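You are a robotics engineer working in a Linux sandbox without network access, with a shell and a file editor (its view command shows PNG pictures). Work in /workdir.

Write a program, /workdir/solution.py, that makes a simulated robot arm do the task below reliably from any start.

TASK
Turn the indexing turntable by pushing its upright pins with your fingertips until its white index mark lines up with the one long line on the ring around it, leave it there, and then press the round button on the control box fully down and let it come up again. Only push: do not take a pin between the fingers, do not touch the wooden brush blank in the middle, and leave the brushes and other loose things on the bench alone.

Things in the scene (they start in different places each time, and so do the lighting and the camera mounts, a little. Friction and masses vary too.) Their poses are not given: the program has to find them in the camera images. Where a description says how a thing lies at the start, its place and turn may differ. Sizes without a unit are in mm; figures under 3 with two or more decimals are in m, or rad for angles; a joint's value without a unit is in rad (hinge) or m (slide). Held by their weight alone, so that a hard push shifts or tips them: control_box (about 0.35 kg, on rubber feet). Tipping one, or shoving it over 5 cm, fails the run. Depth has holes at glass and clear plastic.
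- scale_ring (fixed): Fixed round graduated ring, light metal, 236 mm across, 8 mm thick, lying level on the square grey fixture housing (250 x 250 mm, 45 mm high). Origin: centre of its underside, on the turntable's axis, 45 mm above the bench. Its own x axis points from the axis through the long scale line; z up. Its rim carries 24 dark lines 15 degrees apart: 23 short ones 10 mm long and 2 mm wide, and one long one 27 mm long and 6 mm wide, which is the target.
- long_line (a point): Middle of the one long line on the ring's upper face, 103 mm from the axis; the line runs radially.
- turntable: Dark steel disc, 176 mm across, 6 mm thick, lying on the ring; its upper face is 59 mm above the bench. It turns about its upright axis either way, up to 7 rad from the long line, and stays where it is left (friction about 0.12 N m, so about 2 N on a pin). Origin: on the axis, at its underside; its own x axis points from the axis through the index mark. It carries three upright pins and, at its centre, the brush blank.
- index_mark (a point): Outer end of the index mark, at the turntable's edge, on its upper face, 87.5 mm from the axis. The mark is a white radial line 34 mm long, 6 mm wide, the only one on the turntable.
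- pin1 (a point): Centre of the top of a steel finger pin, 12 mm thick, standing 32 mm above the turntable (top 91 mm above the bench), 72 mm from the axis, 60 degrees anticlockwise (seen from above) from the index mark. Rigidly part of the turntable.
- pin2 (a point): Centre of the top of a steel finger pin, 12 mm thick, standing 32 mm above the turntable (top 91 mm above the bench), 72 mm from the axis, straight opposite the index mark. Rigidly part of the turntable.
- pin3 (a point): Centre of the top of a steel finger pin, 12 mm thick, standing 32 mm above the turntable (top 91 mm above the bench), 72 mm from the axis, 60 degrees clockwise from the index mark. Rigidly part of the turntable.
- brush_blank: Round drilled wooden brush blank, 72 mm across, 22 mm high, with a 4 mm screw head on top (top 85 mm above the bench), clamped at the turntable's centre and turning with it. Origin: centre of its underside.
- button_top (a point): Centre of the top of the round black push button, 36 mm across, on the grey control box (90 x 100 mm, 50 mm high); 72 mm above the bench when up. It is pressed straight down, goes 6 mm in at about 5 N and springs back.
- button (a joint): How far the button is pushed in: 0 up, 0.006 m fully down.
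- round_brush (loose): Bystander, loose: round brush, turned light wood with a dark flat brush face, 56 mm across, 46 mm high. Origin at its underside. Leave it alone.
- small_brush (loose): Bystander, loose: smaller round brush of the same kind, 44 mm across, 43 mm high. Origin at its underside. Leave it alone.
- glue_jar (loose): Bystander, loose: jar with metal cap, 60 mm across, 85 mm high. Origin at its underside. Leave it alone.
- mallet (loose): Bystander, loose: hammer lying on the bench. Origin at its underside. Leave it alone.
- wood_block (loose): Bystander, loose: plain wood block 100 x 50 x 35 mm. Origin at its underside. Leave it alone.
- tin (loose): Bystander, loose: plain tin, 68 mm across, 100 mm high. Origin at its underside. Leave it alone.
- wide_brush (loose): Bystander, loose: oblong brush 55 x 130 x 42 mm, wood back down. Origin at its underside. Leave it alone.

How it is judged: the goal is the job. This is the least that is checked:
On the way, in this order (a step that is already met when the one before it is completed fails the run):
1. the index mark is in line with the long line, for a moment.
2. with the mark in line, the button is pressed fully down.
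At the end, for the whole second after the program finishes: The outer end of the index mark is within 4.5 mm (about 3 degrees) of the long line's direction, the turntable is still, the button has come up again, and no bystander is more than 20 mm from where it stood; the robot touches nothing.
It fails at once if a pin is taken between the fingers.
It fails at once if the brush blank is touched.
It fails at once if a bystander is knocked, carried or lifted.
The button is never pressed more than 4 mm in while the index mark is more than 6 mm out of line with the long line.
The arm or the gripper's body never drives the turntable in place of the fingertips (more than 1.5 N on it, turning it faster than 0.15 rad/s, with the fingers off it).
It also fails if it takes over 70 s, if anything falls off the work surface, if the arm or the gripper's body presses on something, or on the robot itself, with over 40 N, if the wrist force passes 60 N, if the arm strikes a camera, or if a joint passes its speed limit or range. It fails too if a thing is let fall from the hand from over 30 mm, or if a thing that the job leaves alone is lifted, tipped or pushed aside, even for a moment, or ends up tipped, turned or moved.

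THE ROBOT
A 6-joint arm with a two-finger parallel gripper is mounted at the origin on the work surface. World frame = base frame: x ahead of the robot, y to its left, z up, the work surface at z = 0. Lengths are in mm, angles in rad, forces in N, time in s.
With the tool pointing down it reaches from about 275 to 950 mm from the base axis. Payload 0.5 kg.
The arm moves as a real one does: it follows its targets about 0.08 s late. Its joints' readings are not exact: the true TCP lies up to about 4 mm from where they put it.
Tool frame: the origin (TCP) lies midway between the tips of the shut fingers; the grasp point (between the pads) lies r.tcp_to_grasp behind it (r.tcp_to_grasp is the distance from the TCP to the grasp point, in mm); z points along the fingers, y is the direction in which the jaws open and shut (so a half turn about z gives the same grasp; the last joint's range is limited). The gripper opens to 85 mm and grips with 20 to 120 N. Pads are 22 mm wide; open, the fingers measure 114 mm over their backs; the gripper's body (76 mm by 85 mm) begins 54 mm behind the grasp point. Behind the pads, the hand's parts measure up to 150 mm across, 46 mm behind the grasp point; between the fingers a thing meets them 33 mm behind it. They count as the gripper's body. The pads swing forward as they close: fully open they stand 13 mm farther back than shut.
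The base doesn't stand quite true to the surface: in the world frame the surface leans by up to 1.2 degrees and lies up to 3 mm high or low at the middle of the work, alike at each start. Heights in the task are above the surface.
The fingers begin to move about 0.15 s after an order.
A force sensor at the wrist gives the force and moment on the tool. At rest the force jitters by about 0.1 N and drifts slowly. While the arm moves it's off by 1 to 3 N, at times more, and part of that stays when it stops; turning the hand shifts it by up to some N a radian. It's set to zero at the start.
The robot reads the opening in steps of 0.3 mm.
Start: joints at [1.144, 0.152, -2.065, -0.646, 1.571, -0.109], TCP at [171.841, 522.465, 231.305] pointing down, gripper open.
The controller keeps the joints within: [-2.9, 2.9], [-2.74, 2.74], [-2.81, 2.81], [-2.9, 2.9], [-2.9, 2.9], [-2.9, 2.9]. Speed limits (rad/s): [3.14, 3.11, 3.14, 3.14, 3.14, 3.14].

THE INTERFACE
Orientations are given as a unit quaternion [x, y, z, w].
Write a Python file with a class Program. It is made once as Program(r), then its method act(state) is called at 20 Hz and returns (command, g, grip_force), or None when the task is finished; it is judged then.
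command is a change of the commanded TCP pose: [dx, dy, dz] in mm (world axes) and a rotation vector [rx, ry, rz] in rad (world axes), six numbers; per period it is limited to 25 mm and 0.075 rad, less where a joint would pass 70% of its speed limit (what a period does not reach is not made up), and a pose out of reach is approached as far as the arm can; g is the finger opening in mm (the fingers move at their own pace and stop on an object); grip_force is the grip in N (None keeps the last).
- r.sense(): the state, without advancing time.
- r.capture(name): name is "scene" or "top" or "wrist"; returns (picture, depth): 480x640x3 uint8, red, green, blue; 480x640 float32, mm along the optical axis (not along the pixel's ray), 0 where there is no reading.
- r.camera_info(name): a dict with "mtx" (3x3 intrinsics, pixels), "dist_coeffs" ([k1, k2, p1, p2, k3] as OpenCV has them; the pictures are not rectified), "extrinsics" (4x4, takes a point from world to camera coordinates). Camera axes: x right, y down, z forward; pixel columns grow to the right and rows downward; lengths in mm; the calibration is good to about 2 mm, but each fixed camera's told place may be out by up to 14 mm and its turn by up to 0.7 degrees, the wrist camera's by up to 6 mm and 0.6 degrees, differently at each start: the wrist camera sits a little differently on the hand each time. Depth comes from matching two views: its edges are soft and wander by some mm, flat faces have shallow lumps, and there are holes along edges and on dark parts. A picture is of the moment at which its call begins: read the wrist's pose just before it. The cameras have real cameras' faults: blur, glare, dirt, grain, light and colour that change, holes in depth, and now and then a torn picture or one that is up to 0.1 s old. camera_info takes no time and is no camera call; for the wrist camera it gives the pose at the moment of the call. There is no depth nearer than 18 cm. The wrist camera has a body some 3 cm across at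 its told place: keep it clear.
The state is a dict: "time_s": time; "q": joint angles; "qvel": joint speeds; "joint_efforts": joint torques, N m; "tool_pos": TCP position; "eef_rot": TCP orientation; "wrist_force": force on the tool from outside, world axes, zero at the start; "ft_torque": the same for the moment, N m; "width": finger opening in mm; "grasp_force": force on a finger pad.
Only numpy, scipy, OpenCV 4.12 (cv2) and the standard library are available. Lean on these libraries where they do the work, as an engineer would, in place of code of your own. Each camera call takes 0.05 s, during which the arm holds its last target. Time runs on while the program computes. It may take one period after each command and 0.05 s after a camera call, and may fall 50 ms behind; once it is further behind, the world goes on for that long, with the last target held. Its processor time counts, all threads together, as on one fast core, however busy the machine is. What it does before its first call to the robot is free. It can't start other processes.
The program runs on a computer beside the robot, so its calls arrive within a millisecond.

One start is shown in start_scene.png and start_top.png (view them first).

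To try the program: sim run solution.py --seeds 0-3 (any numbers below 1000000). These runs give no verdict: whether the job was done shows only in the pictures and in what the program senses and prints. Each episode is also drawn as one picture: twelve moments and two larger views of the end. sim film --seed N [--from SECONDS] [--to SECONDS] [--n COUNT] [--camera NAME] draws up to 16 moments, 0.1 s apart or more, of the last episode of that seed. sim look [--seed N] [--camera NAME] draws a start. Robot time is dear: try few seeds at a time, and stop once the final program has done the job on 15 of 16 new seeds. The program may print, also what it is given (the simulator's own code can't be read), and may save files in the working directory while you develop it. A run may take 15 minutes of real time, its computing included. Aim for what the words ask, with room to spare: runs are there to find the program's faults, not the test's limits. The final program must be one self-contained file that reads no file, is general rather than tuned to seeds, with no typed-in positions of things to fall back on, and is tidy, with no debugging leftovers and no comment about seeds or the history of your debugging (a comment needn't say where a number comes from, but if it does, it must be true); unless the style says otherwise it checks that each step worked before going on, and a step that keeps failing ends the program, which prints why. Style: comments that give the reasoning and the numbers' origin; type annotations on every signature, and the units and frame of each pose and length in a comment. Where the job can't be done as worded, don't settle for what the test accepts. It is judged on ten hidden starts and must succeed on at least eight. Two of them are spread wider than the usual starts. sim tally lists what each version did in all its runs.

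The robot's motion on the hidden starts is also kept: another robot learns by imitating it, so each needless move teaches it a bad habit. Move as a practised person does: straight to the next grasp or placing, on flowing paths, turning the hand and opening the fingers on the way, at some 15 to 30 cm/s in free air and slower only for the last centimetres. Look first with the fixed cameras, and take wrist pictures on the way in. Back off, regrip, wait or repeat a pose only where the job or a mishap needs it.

View /workdir/start_scene.png

View /workdir/start_top.png

```bash
cd /workdir; ls -la; sim --help; sim run --help; sim look --help; sim film --help; nproc; python3 -c "import cv2,scipy,numpy;print(cv2.__version__,scipy.__version__,numpy.__version__)"; python3 -c "import matplotlib"
```

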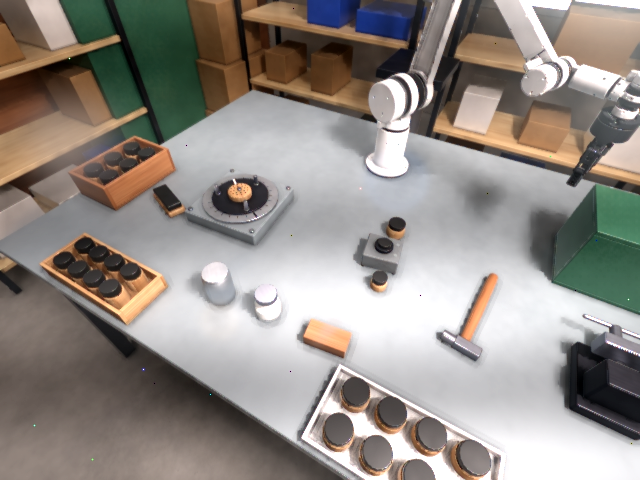

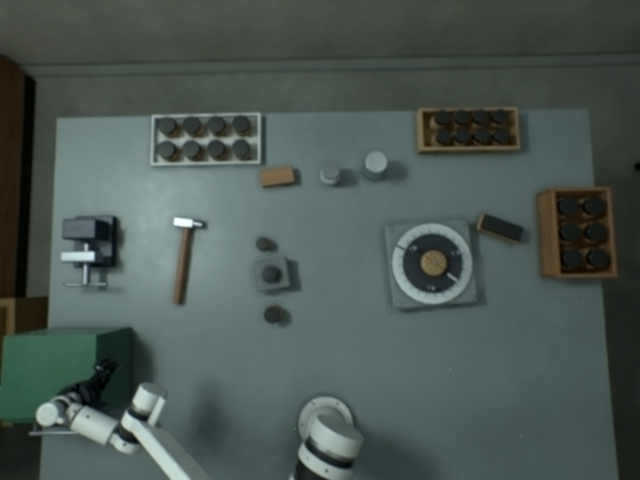

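```text
total 668
drwxr-xr-x  3 agent agent   4096 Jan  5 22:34 .
drwxr-xr-x 23 root  root    4096 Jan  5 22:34 ..
drwxr-xr-x  2 agent agent   4096 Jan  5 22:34 pics
-rw-r--r--  1 agent agent 369213 Jan  1  1970 start_scene.png
-rw-r--r--  1 agent agent 297091 Jan  1  1970 start_top.png
usage: sim [-h] {run,look,film,tally} ...

positional arguments:
  {run,look,film,tally}

options:
  -h, --help            show this help message and exit
usage: sim run [-h] [--seeds SEEDS] [--film] program

positional arguments:
  program

options:
  -h, --help     show this help message and exit
  --seeds SEEDS
  --film
usage: sim look [-h] [--seed SEED] [--camera CAMERA]

options:
  -h, --help       show this help message and exit
  --seed SEED
  --camera CAMERA
usage: sim film [-h] [--seed SEED] [--from START] [--to STOP] [--n N]
                [--camera CAMERA]

options:
  -h, --help       show this help message and exit
  --seed SEED
  --from START
  --to STOP
  --n N
  --camera CAMERA
4
4.12.0 1.16.1 2.3.5
Traceback (most recent call last):
  File "<string>", line 1, in <module>
    import matplotlib
ModuleNotFoundError: No module named 'matplotlib'
```

```bash
cd /workdir; mkdir -p d; cat > grab.py <<'E'
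import numpy as np, pickle, time
class Program:
    def __init__(s,r):
        s.r=r
        D={'state':r.sense(),'g':r.tcp_to_grasp}
        for n in ('scene','top','wrist'):
            D[n]=[(r.camera_info(n),)+tuple(r.capture(n)) for _ in range(2)]
        import os
        k=len([f for f in os.listdir('d') if f.startswith('s')])
        pickle.dump(D,open('d/s%d.pkl'%(time.time_ns()),'wb'))
        np.set_printoptions(precision=3,suppress=True)
        print(D['state'],D['g'])
        for n in ('scene','top','wrist'): print(n,D[n][0][0])
    def act(s,st): return None
E
time sim run grab.py --seeds 0-1; ls d pics; sim look --seed 2 --camera top; sim tally
```

```text
seed 0: ran (1.6 s)
  peaks (forces smoothed over 0.04 s; joint_speed as a share of its limit): {'wrist_N': 0.02, 'joint_speed': 0.0}
  printed:
    {'time_s': 0.0, 'q': array([ 1.144,  0.152, -2.066, -0.645,  1.571, -0.109]), 'qvel': array([ 0.001, -0.001, -0.002, -0.002, -0.002,  0.   ]), 'joint_efforts': array([  0.283, -12.915,   9.728,  -2.062,   0.01 ,   0.011]), 'tool_pos': array([171.633, 521.984, 230.629]), 'eef_rot': array([ 0.81 ,  0.586, -0.001,  0.   ]), 'wrist_force': array([0., 0., 0.]), 'ft_torque': array([-0.   , -0.001,  0.   ]), 'grasp_force': 0.0, 'width': 85.544} 18.700000000000003
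    scene {'mtx': array([[332.133,   0.   , 319.5  ],
           [  0.   , 332.133, 239.5  ],
           [  0.   ,   0.   ,   1.   ]]), 'dist_coeffs': array([0.002, 0.   , 0.   , 0.   , 0.   ]), 'extrinsics': array([[  -0.483,    0.876,    0.002,  255.508],
           [   0.68 ,    0.375,   -0.63 , -312.378],
           [  -0.553,   -0.303,   -0.776, 1265.37 ],
           [   0.   ,    0.   ,    0.   ,    1.   ]])}
    top {'mtx': array([[426.16,   0.  , 319.5 ],
           [  0.  , 426.16, 239.5 ],
           [  0.  ,   0.  ,   1.  ]]), 'dist_coeffs': array([-0.05,  0.06,  0.  ,  0.  ,  0.  ]), 'extrinsics': array([[  -0.013,   -1.   ,    0.004,   -6.242],
           [  -0.993,    0.013,   -0.114,  560.801],
           [   0.114,   -0.005,   -0.993, 1225.67 ],
           [   0.   ,    0.   ,    0.   ,    1.   ]])}
    wrist {'mtx': array([[461.42,   0.  , 320.74],
           [  0.  , 461.4 , 245.12],
           [  0.  ,   0.  ,   1.  ]]), 'dist_coeffs': array([ 0.005, -0.047, -0.   , -0.   ,  0.032]), 'extrinsics': array([[  0.95 ,  -0.312,  -0.   ,   6.772],
           [ -0.296,  -0.904,   0.31 , 482.34 ],
           [ -0.096,  -0.294,  -0.951, 550.058],
           [  0.   ,   0.   ,   0.   ,   1.   ]])}
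seed 1: ran (1.6 s)
  peaks (forces smoothed over 0.04 s; joint_speed as a share of its limit): {'wrist_N': 0.02, 'joint_speed': 0.0}
  printed:
    {'time_s': 0.0, 'q': array([ 1.144,  0.152, -2.066, -0.645,  1.571, -0.109]), 'qvel': array([-0.   ,  0.   , -0.001, -0.001,  0.002,  0.002]), 'joint_efforts': array([  0.288, -12.949,   9.741,  -2.058,   0.039,   0.024]), 'tool_pos': array([171.632, 521.983, 230.627]), 'eef_rot': array([ 0.81 ,  0.586, -0.001,  0.   ]), 'wrist_force': array([0., 0., 0.]), 'ft_torque': array([0.008, 0.005, 0.003]), 'grasp_force': 0.0, 'width': 85.544} 18.700000000000003
    scene {'mtx': array([[332.133,   0.   , 319.5  ],
           [  0.   , 332.133, 239.5  ],
           [  0.   ,   0.   ,   1.   ]]), 'dist_coeffs': array([0.002, 0.   , 0.   , 0.   , 0.   ]), 'extrinsics': array([[  -0.442,    0.897,   -0.002,  230.823],
           [   0.692,    0.339,   -0.637, -338.198],
           [  -0.57 ,   -0.283,   -0.771, 1237.346],
           [   0.   ,    0.   ,    0.   ,    1.   ]])}
    top {'mtx': array([[426.16,   0.  , 319.5 ],
           [  0.  , 426.16, 239.5 ],
           [  0.  ,   0.  ,   1.  ]]), 'dist_coeffs': array([-0.05,  0.06,  0.  ,  0.  ,  0.  ]), 'extrinsics': array([[  -0.02 ,   -1.   ,   -0.006,   22.072],
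           [  -0.992,    0.02 ,   -0.123,  546.524],
           [   0.123,    0.003,   -0.992, 1237.625],
           [   0.   ,    0.   ,    0.   ,    1.   ]])}
    wrist {'mtx': array([[461.42,   0.  , 320.74],
           [  0.  , 461.4 , 245.12],
           [  0.  ,   0.  ,   1.  ]]), 'dist_coeffs': array([ 0.005, -0.047, -0.   , -0.   ,  0.032]), 'extrinsics': array([[  0.95 ,  -0.312,  -0.   ,   6.768],
           [ -0.296,  -0.904,   0.31 , 482.341],
           [ -0.096,  -0.294,  -0.951, 550.052],
           [  0.   ,   0.   ,   0.   ,   1.   ]])}
2 run
d:
s1799188552065324260.pkl
s1799188552096042322.pkl

pics:
picture: /workdir/pics/look_1.png
version 1, grab.py: 2 runs, on seeds 0-1; peak wrist force 0 N, highest fall 0 mm, largest shift of a thing to be left alone 0 mm
The program as it stands hasn't run.

real	0m4.951s
user	0m0.025s
sys	0m0.004s
```

```bash
cd /workdir; for s in 3 4 5 6 7 8 9 10 11 12 13; do sim look --seed $s --camera top; done; ls pics; python3 -c "
import cv2,numpy as np,glob,pickle
I=[cv2.imread('pics/look_%d.png'%i) for i in range(1,13)]
print(I[0].shape)
cv2.imwrite('m.png',np.vstack([np.hstack(I[i*3:i*3+3]) for i in range(4)]))
D=pickle.load(open(sorted(glob.glob('d/s*'))[0],'rb'))
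R=[]
for n in ('scene','top','wrist'):
    c,p,d=D[n][0]
    v,u=np.mgrid[:480,:640]
    xy=cv2.undistortPoints(np.stack([u,v],-1).reshape(-1,1,2).astype(float),c['mtx'],c['dist_coeffs']).reshape(480,640,2)
    P=np.dstack([xy*d[...,None],d]); E=c['extrinsics']; W=(P-E[:3,3])@E[:3,:3]
    h=cv2.applyColorMap(np.clip((W[...,2]+20)*2,0,255).astype('uint8'),cv2.COLORMAP_TURBO); h[d==0]=0
    R.append(np.vstack([p[...,::-1],h]))
cv2.imwrite('m2.png',np.hstack(R))
"
```

View /workdir/m.png

View /workdir/m2.png

```text
picture: /workdir/pics/look_2.png
picture: /workdir/pics/look_3.png
picture: /workdir/pics/look_4.png
picture: /workdir/pics/look_5.png
picture: /workdir/pics/look_6.png
picture: /workdir/pics/look_7.png
picture: /workdir/pics/look_8.png
picture: /workdir/pics/look_9.png
picture: /workdir/pics/look_10.png
picture: /workdir/pics/look_11.png
picture: /workdir/pics/look_12.png
look_1.png
look_10.png
look_11.png
look_12.png
look_2.png
look_3.png
look_4.png
look_5.png
look_6.png
look_7.png
look_8.png
look_9.png
(480, 640, 3)
```

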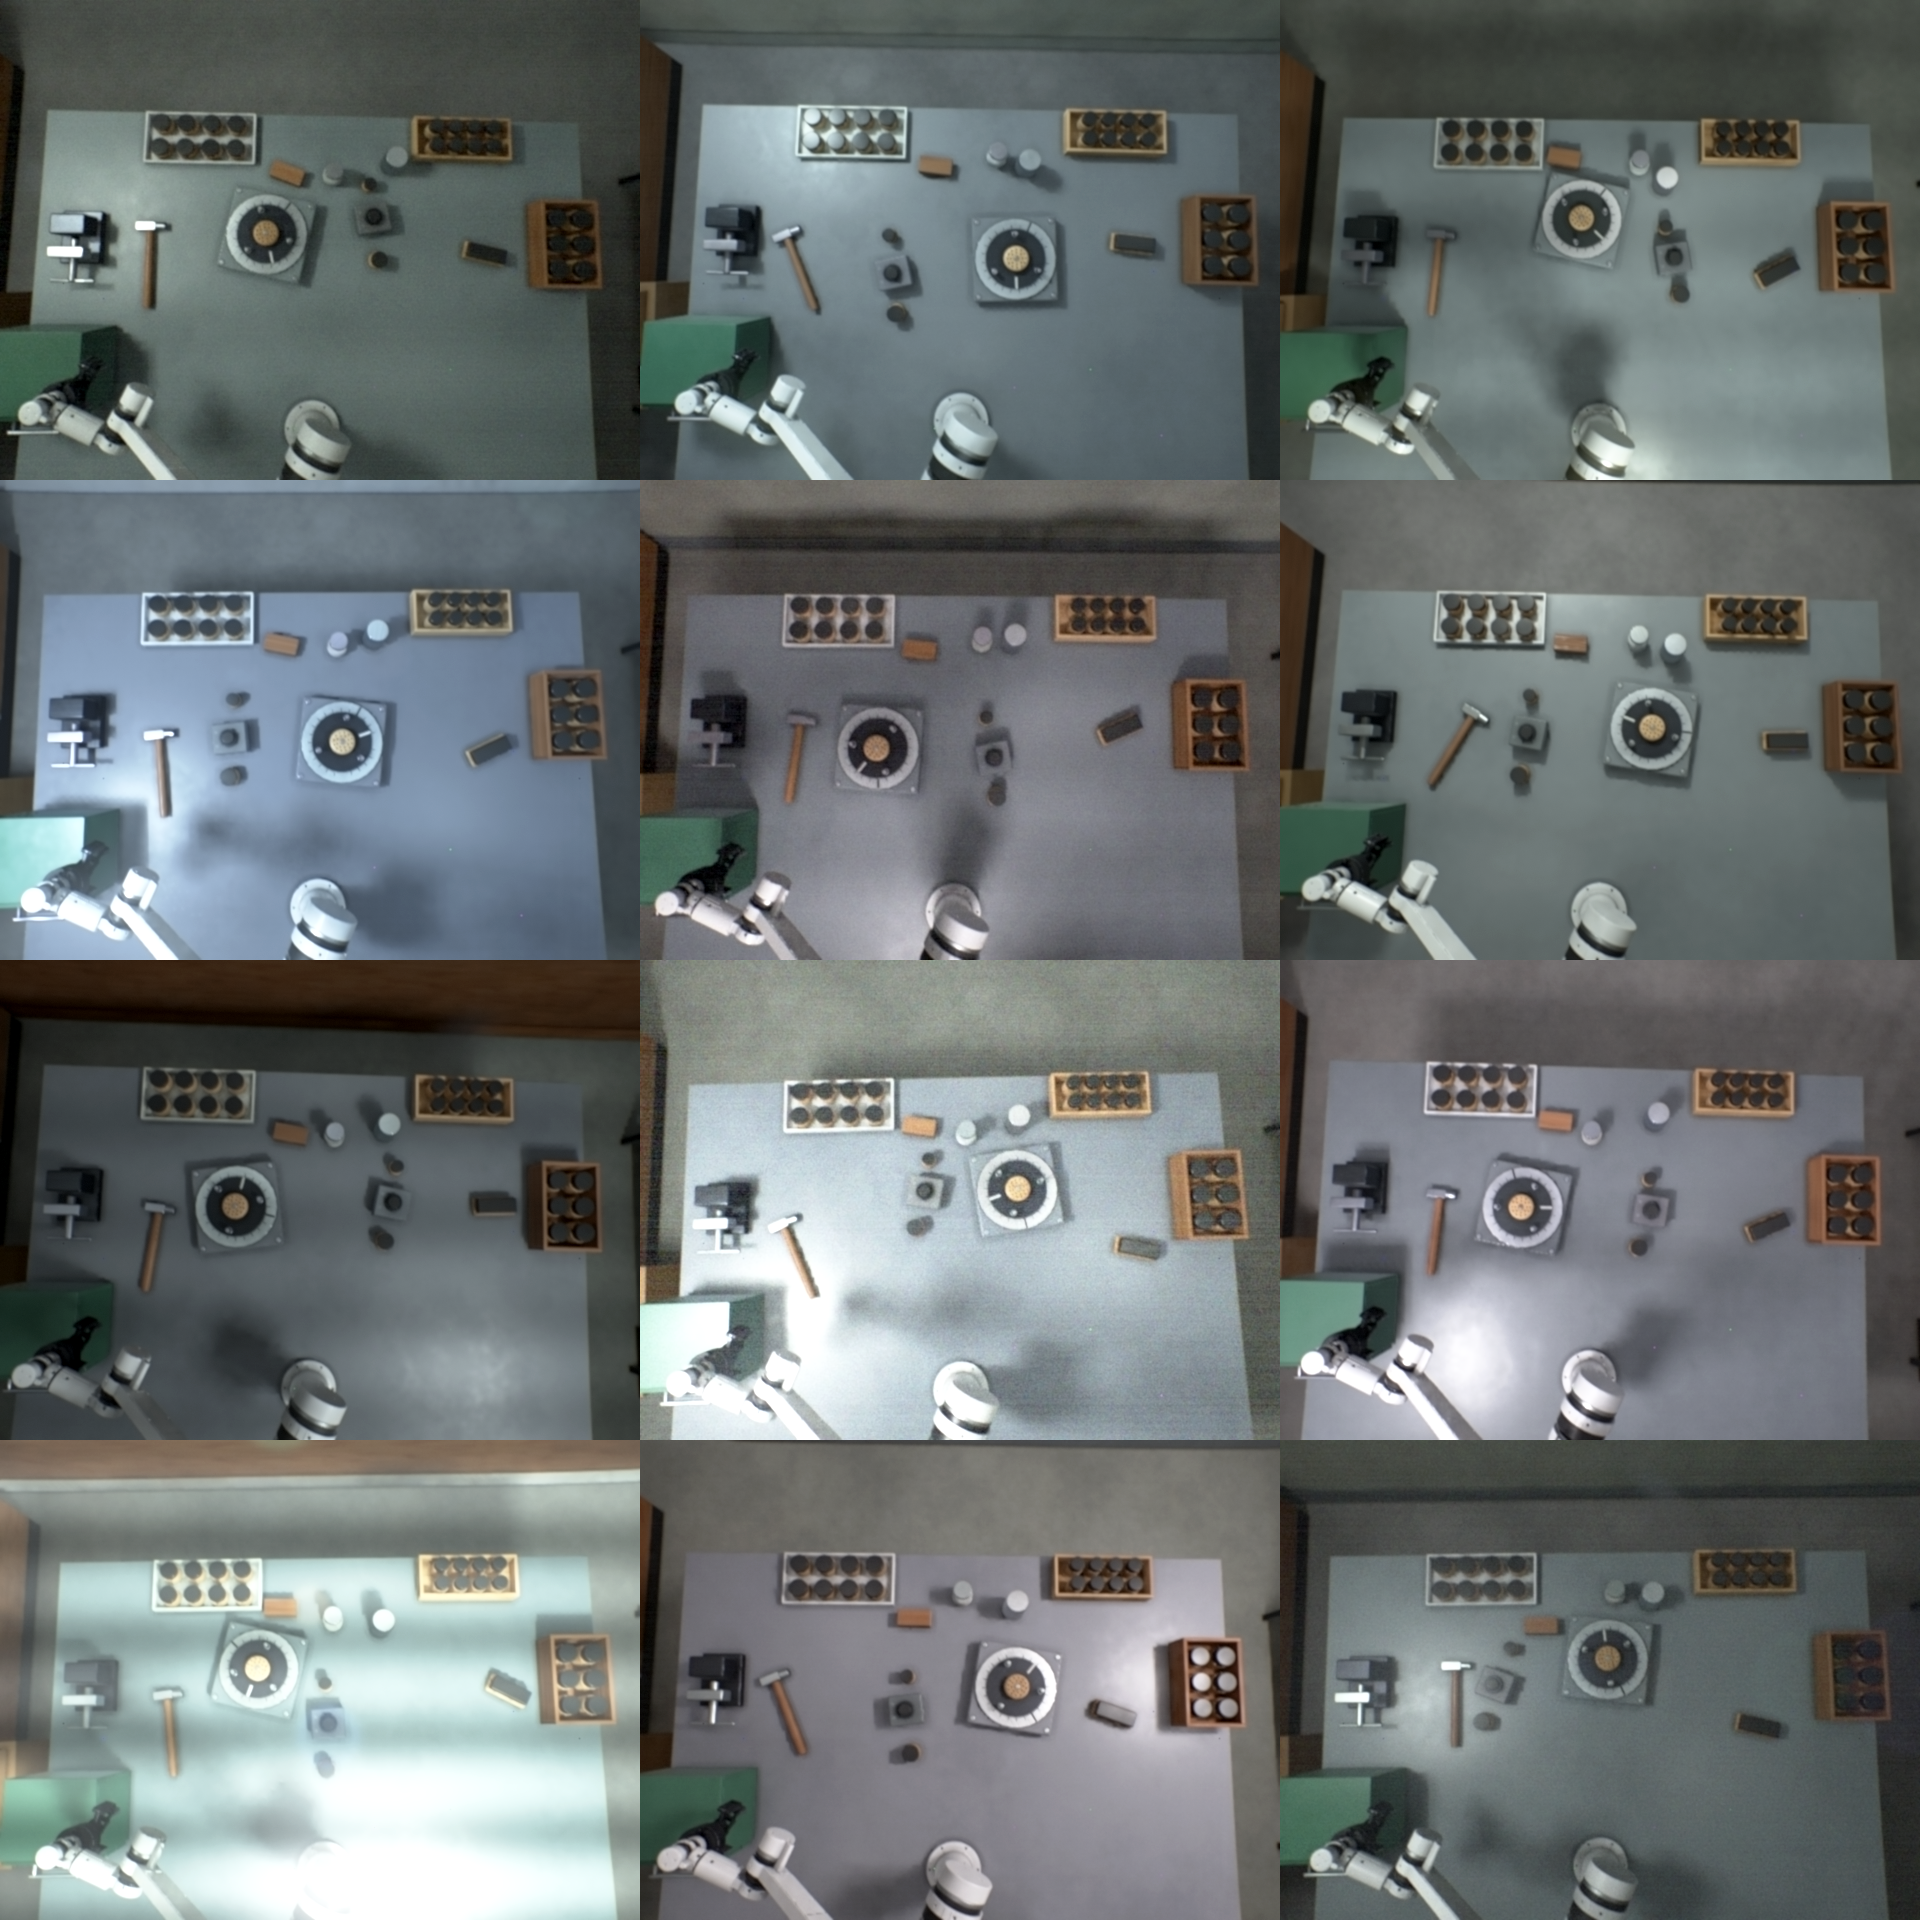

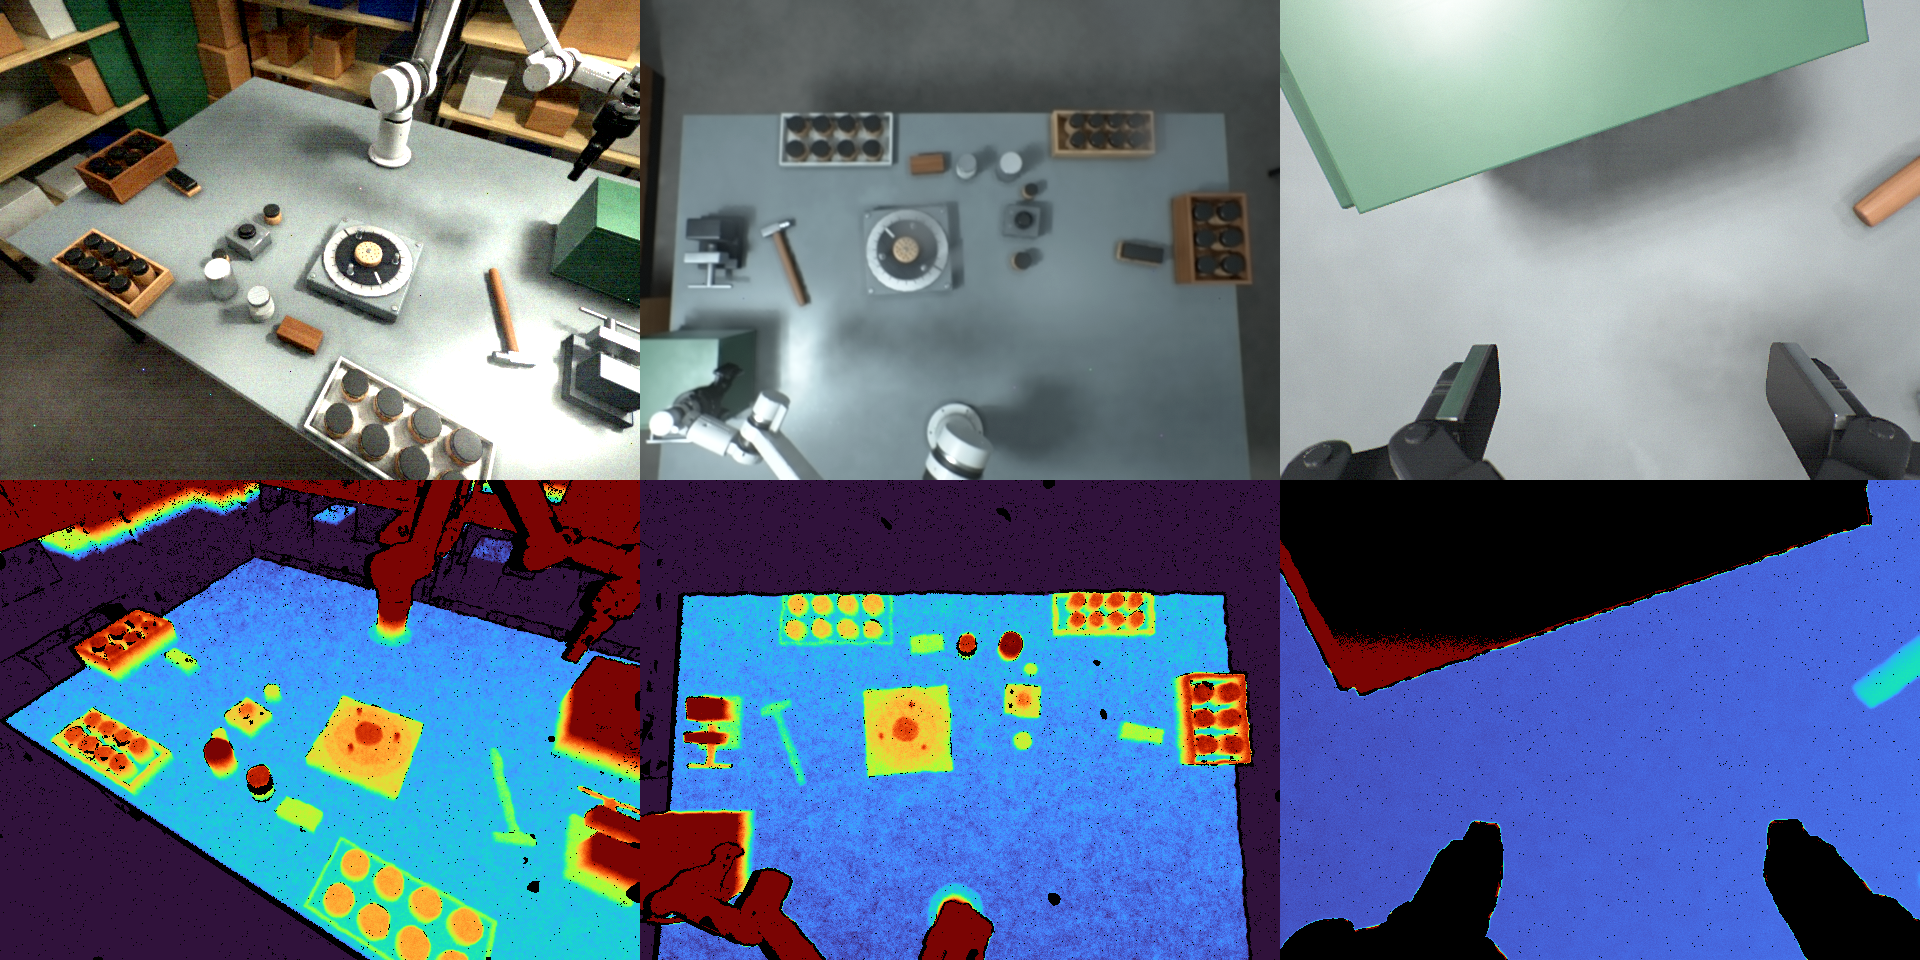

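```bash
cd /workdir; sed -i '/print(/d' grab.py; sim run grab.py --seeds 2-13 | grep -c ran; cat > t1.py <<'E'
import cv2,numpy as np,glob,pickle
from scipy.spatial.transform import Rotation as Ro
np.set_printoptions(precision=3,suppress=True)
R=[]
for f in sorted(glob.glob('d/s*')):
    D=pickle.load(open(f,'rb'))
    c,p,d=D['wrist'][0]; st=D['state']
    T=np.eye(4);T[:3,:3]=Ro.from_quat(st['eef_rot']).as_matrix();T[:3,3]=st['tool_pos']
    M=c['extrinsics']@T
    if not R: print(np.linalg.inv(M))
    im=p[...,::-1].copy()
    m=cv2.morphologyEx((d==0).astype('uint8'),cv2.MORPH_OPEN,np.ones((3,3)))
    cs,_=cv2.findContours(m,0,1); cv2.drawContours(im,cs,-1,(0,0,255),1)
    for s in(-1,1):
      for x in (11,-11):
        q=c['mtx']@(M@[x,s*st['width']/2,-13,1])[:3]; cv2.circle(im,tuple(np.round(q[:2]/q[2]).astype(int)),2,(0,255,0),-1)
    R.append(im[310:450,140:580])
    o=[]
    for n in ('wrist','top','scene'):
        c,p,d=D[n][0]
        v,u=np.mgrid[:480:4,:640:4];d=d[::4,::4]
        xy=cv2.undistortPoints(np.stack([u,v],-1).reshape(-1,1,2).astype(float),c['mtx'],c['dist_coeffs']).reshape(120,160,2)
        P=np.dstack([xy*d[...,None],d]); E=c['extrinsics']; W=((P-E[:3,3])@E[:3,:3])[d>0]
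        k=abs(W[:,2])<40; ref=[170,520] if n=='wrist' else [550,0]
        A=np.c_[(W[:,:2]-ref)/57.3,np.ones(len(W))]
        for t in(15,8,5,4):
            co=np.linalg.lstsq(A[k],W[k,2],rcond=None)[0];k=abs(A@co-W[:,2])<t
        o.append(co)
        if n=='scene':
            g=W[(W[:,0]>260)&(W[:,0]<400)&(W[:,1]>450)&(W[:,2]>120)&(W[:,2]<280)]
    print(*o,g.min(0),g.max(0))
R.append(R[0]*0)
cv2.imwrite('m.png',cv2.resize(np.vstack([np.hstack(R[i*3:i*3+3]) for i in range(5)]),None,fx=1.5,fy=1.5))
E
python3 t1.py
```

View /workdir/m.png

```text
12
[[   0.001   -0.951   -0.308   79.154]
 [   1.       0.001    0.      -7.274]
 [  -0.      -0.308    0.951 -143.277]
 [   0.       0.       0.       1.   ]]
[ 0.484 -0.327 -6.221] [ 0.95  -0.045  5.39 ] [ 0.693  0.327 10.15 ] [260.456 589.36  120.048] [286.073 715.491 214.705]
[ 0.8   -0.473 -7.334] [ 0.938  0.426 -5.169] [ 1.26   0.186 -6.987] [260.884 587.195 120.05 ] [296.619 710.257 192.449]
[ 1.244 -0.446 -9.463] [ 1.365 -0.017  7.366] [ 1.166  0.488 -7.431] [260.864 597.402 120.695] [287.005 695.334 193.217]
[  0.802  -0.504 -13.501] [  0.907  -0.088 -11.261] [ 0.798 -0.123 11.296] [261.684 587.708 120.789] [285.469 738.902 207.778]
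[  1.042  -0.394 -11.6  ] [ 1.07  -0.148  0.668] [ 0.869 -0.424  7.749] [260.156 582.535 121.405] [291.985 687.134 201.681]
[ 0.668 -0.446 -4.376] [ 0.987 -0.61  10.055] [ 1.3   -0.382 -2.383] [260.696 589.181 120.684] [291.336 696.237 189.813]
[ 0.964 -0.728 -7.001] [ 1.602 -0.226  1.802] [0.761 0.043 4.2  ] [261.53  596.181 121.252] [288.932 677.831 203.386]
[ 0.735 -0.486 -4.661] [ 1.189 -0.665  2.347] [ 1.411 -0.082  4.471] [260.205 588.452 121.838] [294.338 723.888 199.037]
[ 1.191 -0.076 -7.981] [ 1.217 -0.236  3.149] [ 1.364  0.34  -0.161] [260.167 594.388 120.968] [285.518 705.816 198.312]
[ 1.244 -0.566 -6.162] [ 1.122 -0.204  8.387] [ 1.527 -0.651 -3.699] [261.005 586.308 120.477] [303.443 692.625 185.796]
[  1.41   -0.629 -10.46 ] [ 0.714 -0.244  3.442] [ 0.843 -0.317  1.541] [261.555 579.238 120.239] [282.522 697.85  196.081]
[  0.693  -0.295 -10.321] [0.921 0.362 5.673] [ 1.461  0.151 -0.373] [260.536 601.435 120.988] [293.4   706.943 197.03 ]
[ 0.688 -0.377 -5.078] [ 1.437  0.238 -1.06 ] [ 1.609 -0.494 -7.161] [263.711 590.383 120.219] [292.519 685.931 182.096]
[ 1.351 -0.166 -6.837] [ 1.655 -0.013 12.726] [ 1.463 -0.269 -0.581] [262.302 593.763 120.263] [288.655 735.979 192.161]
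```

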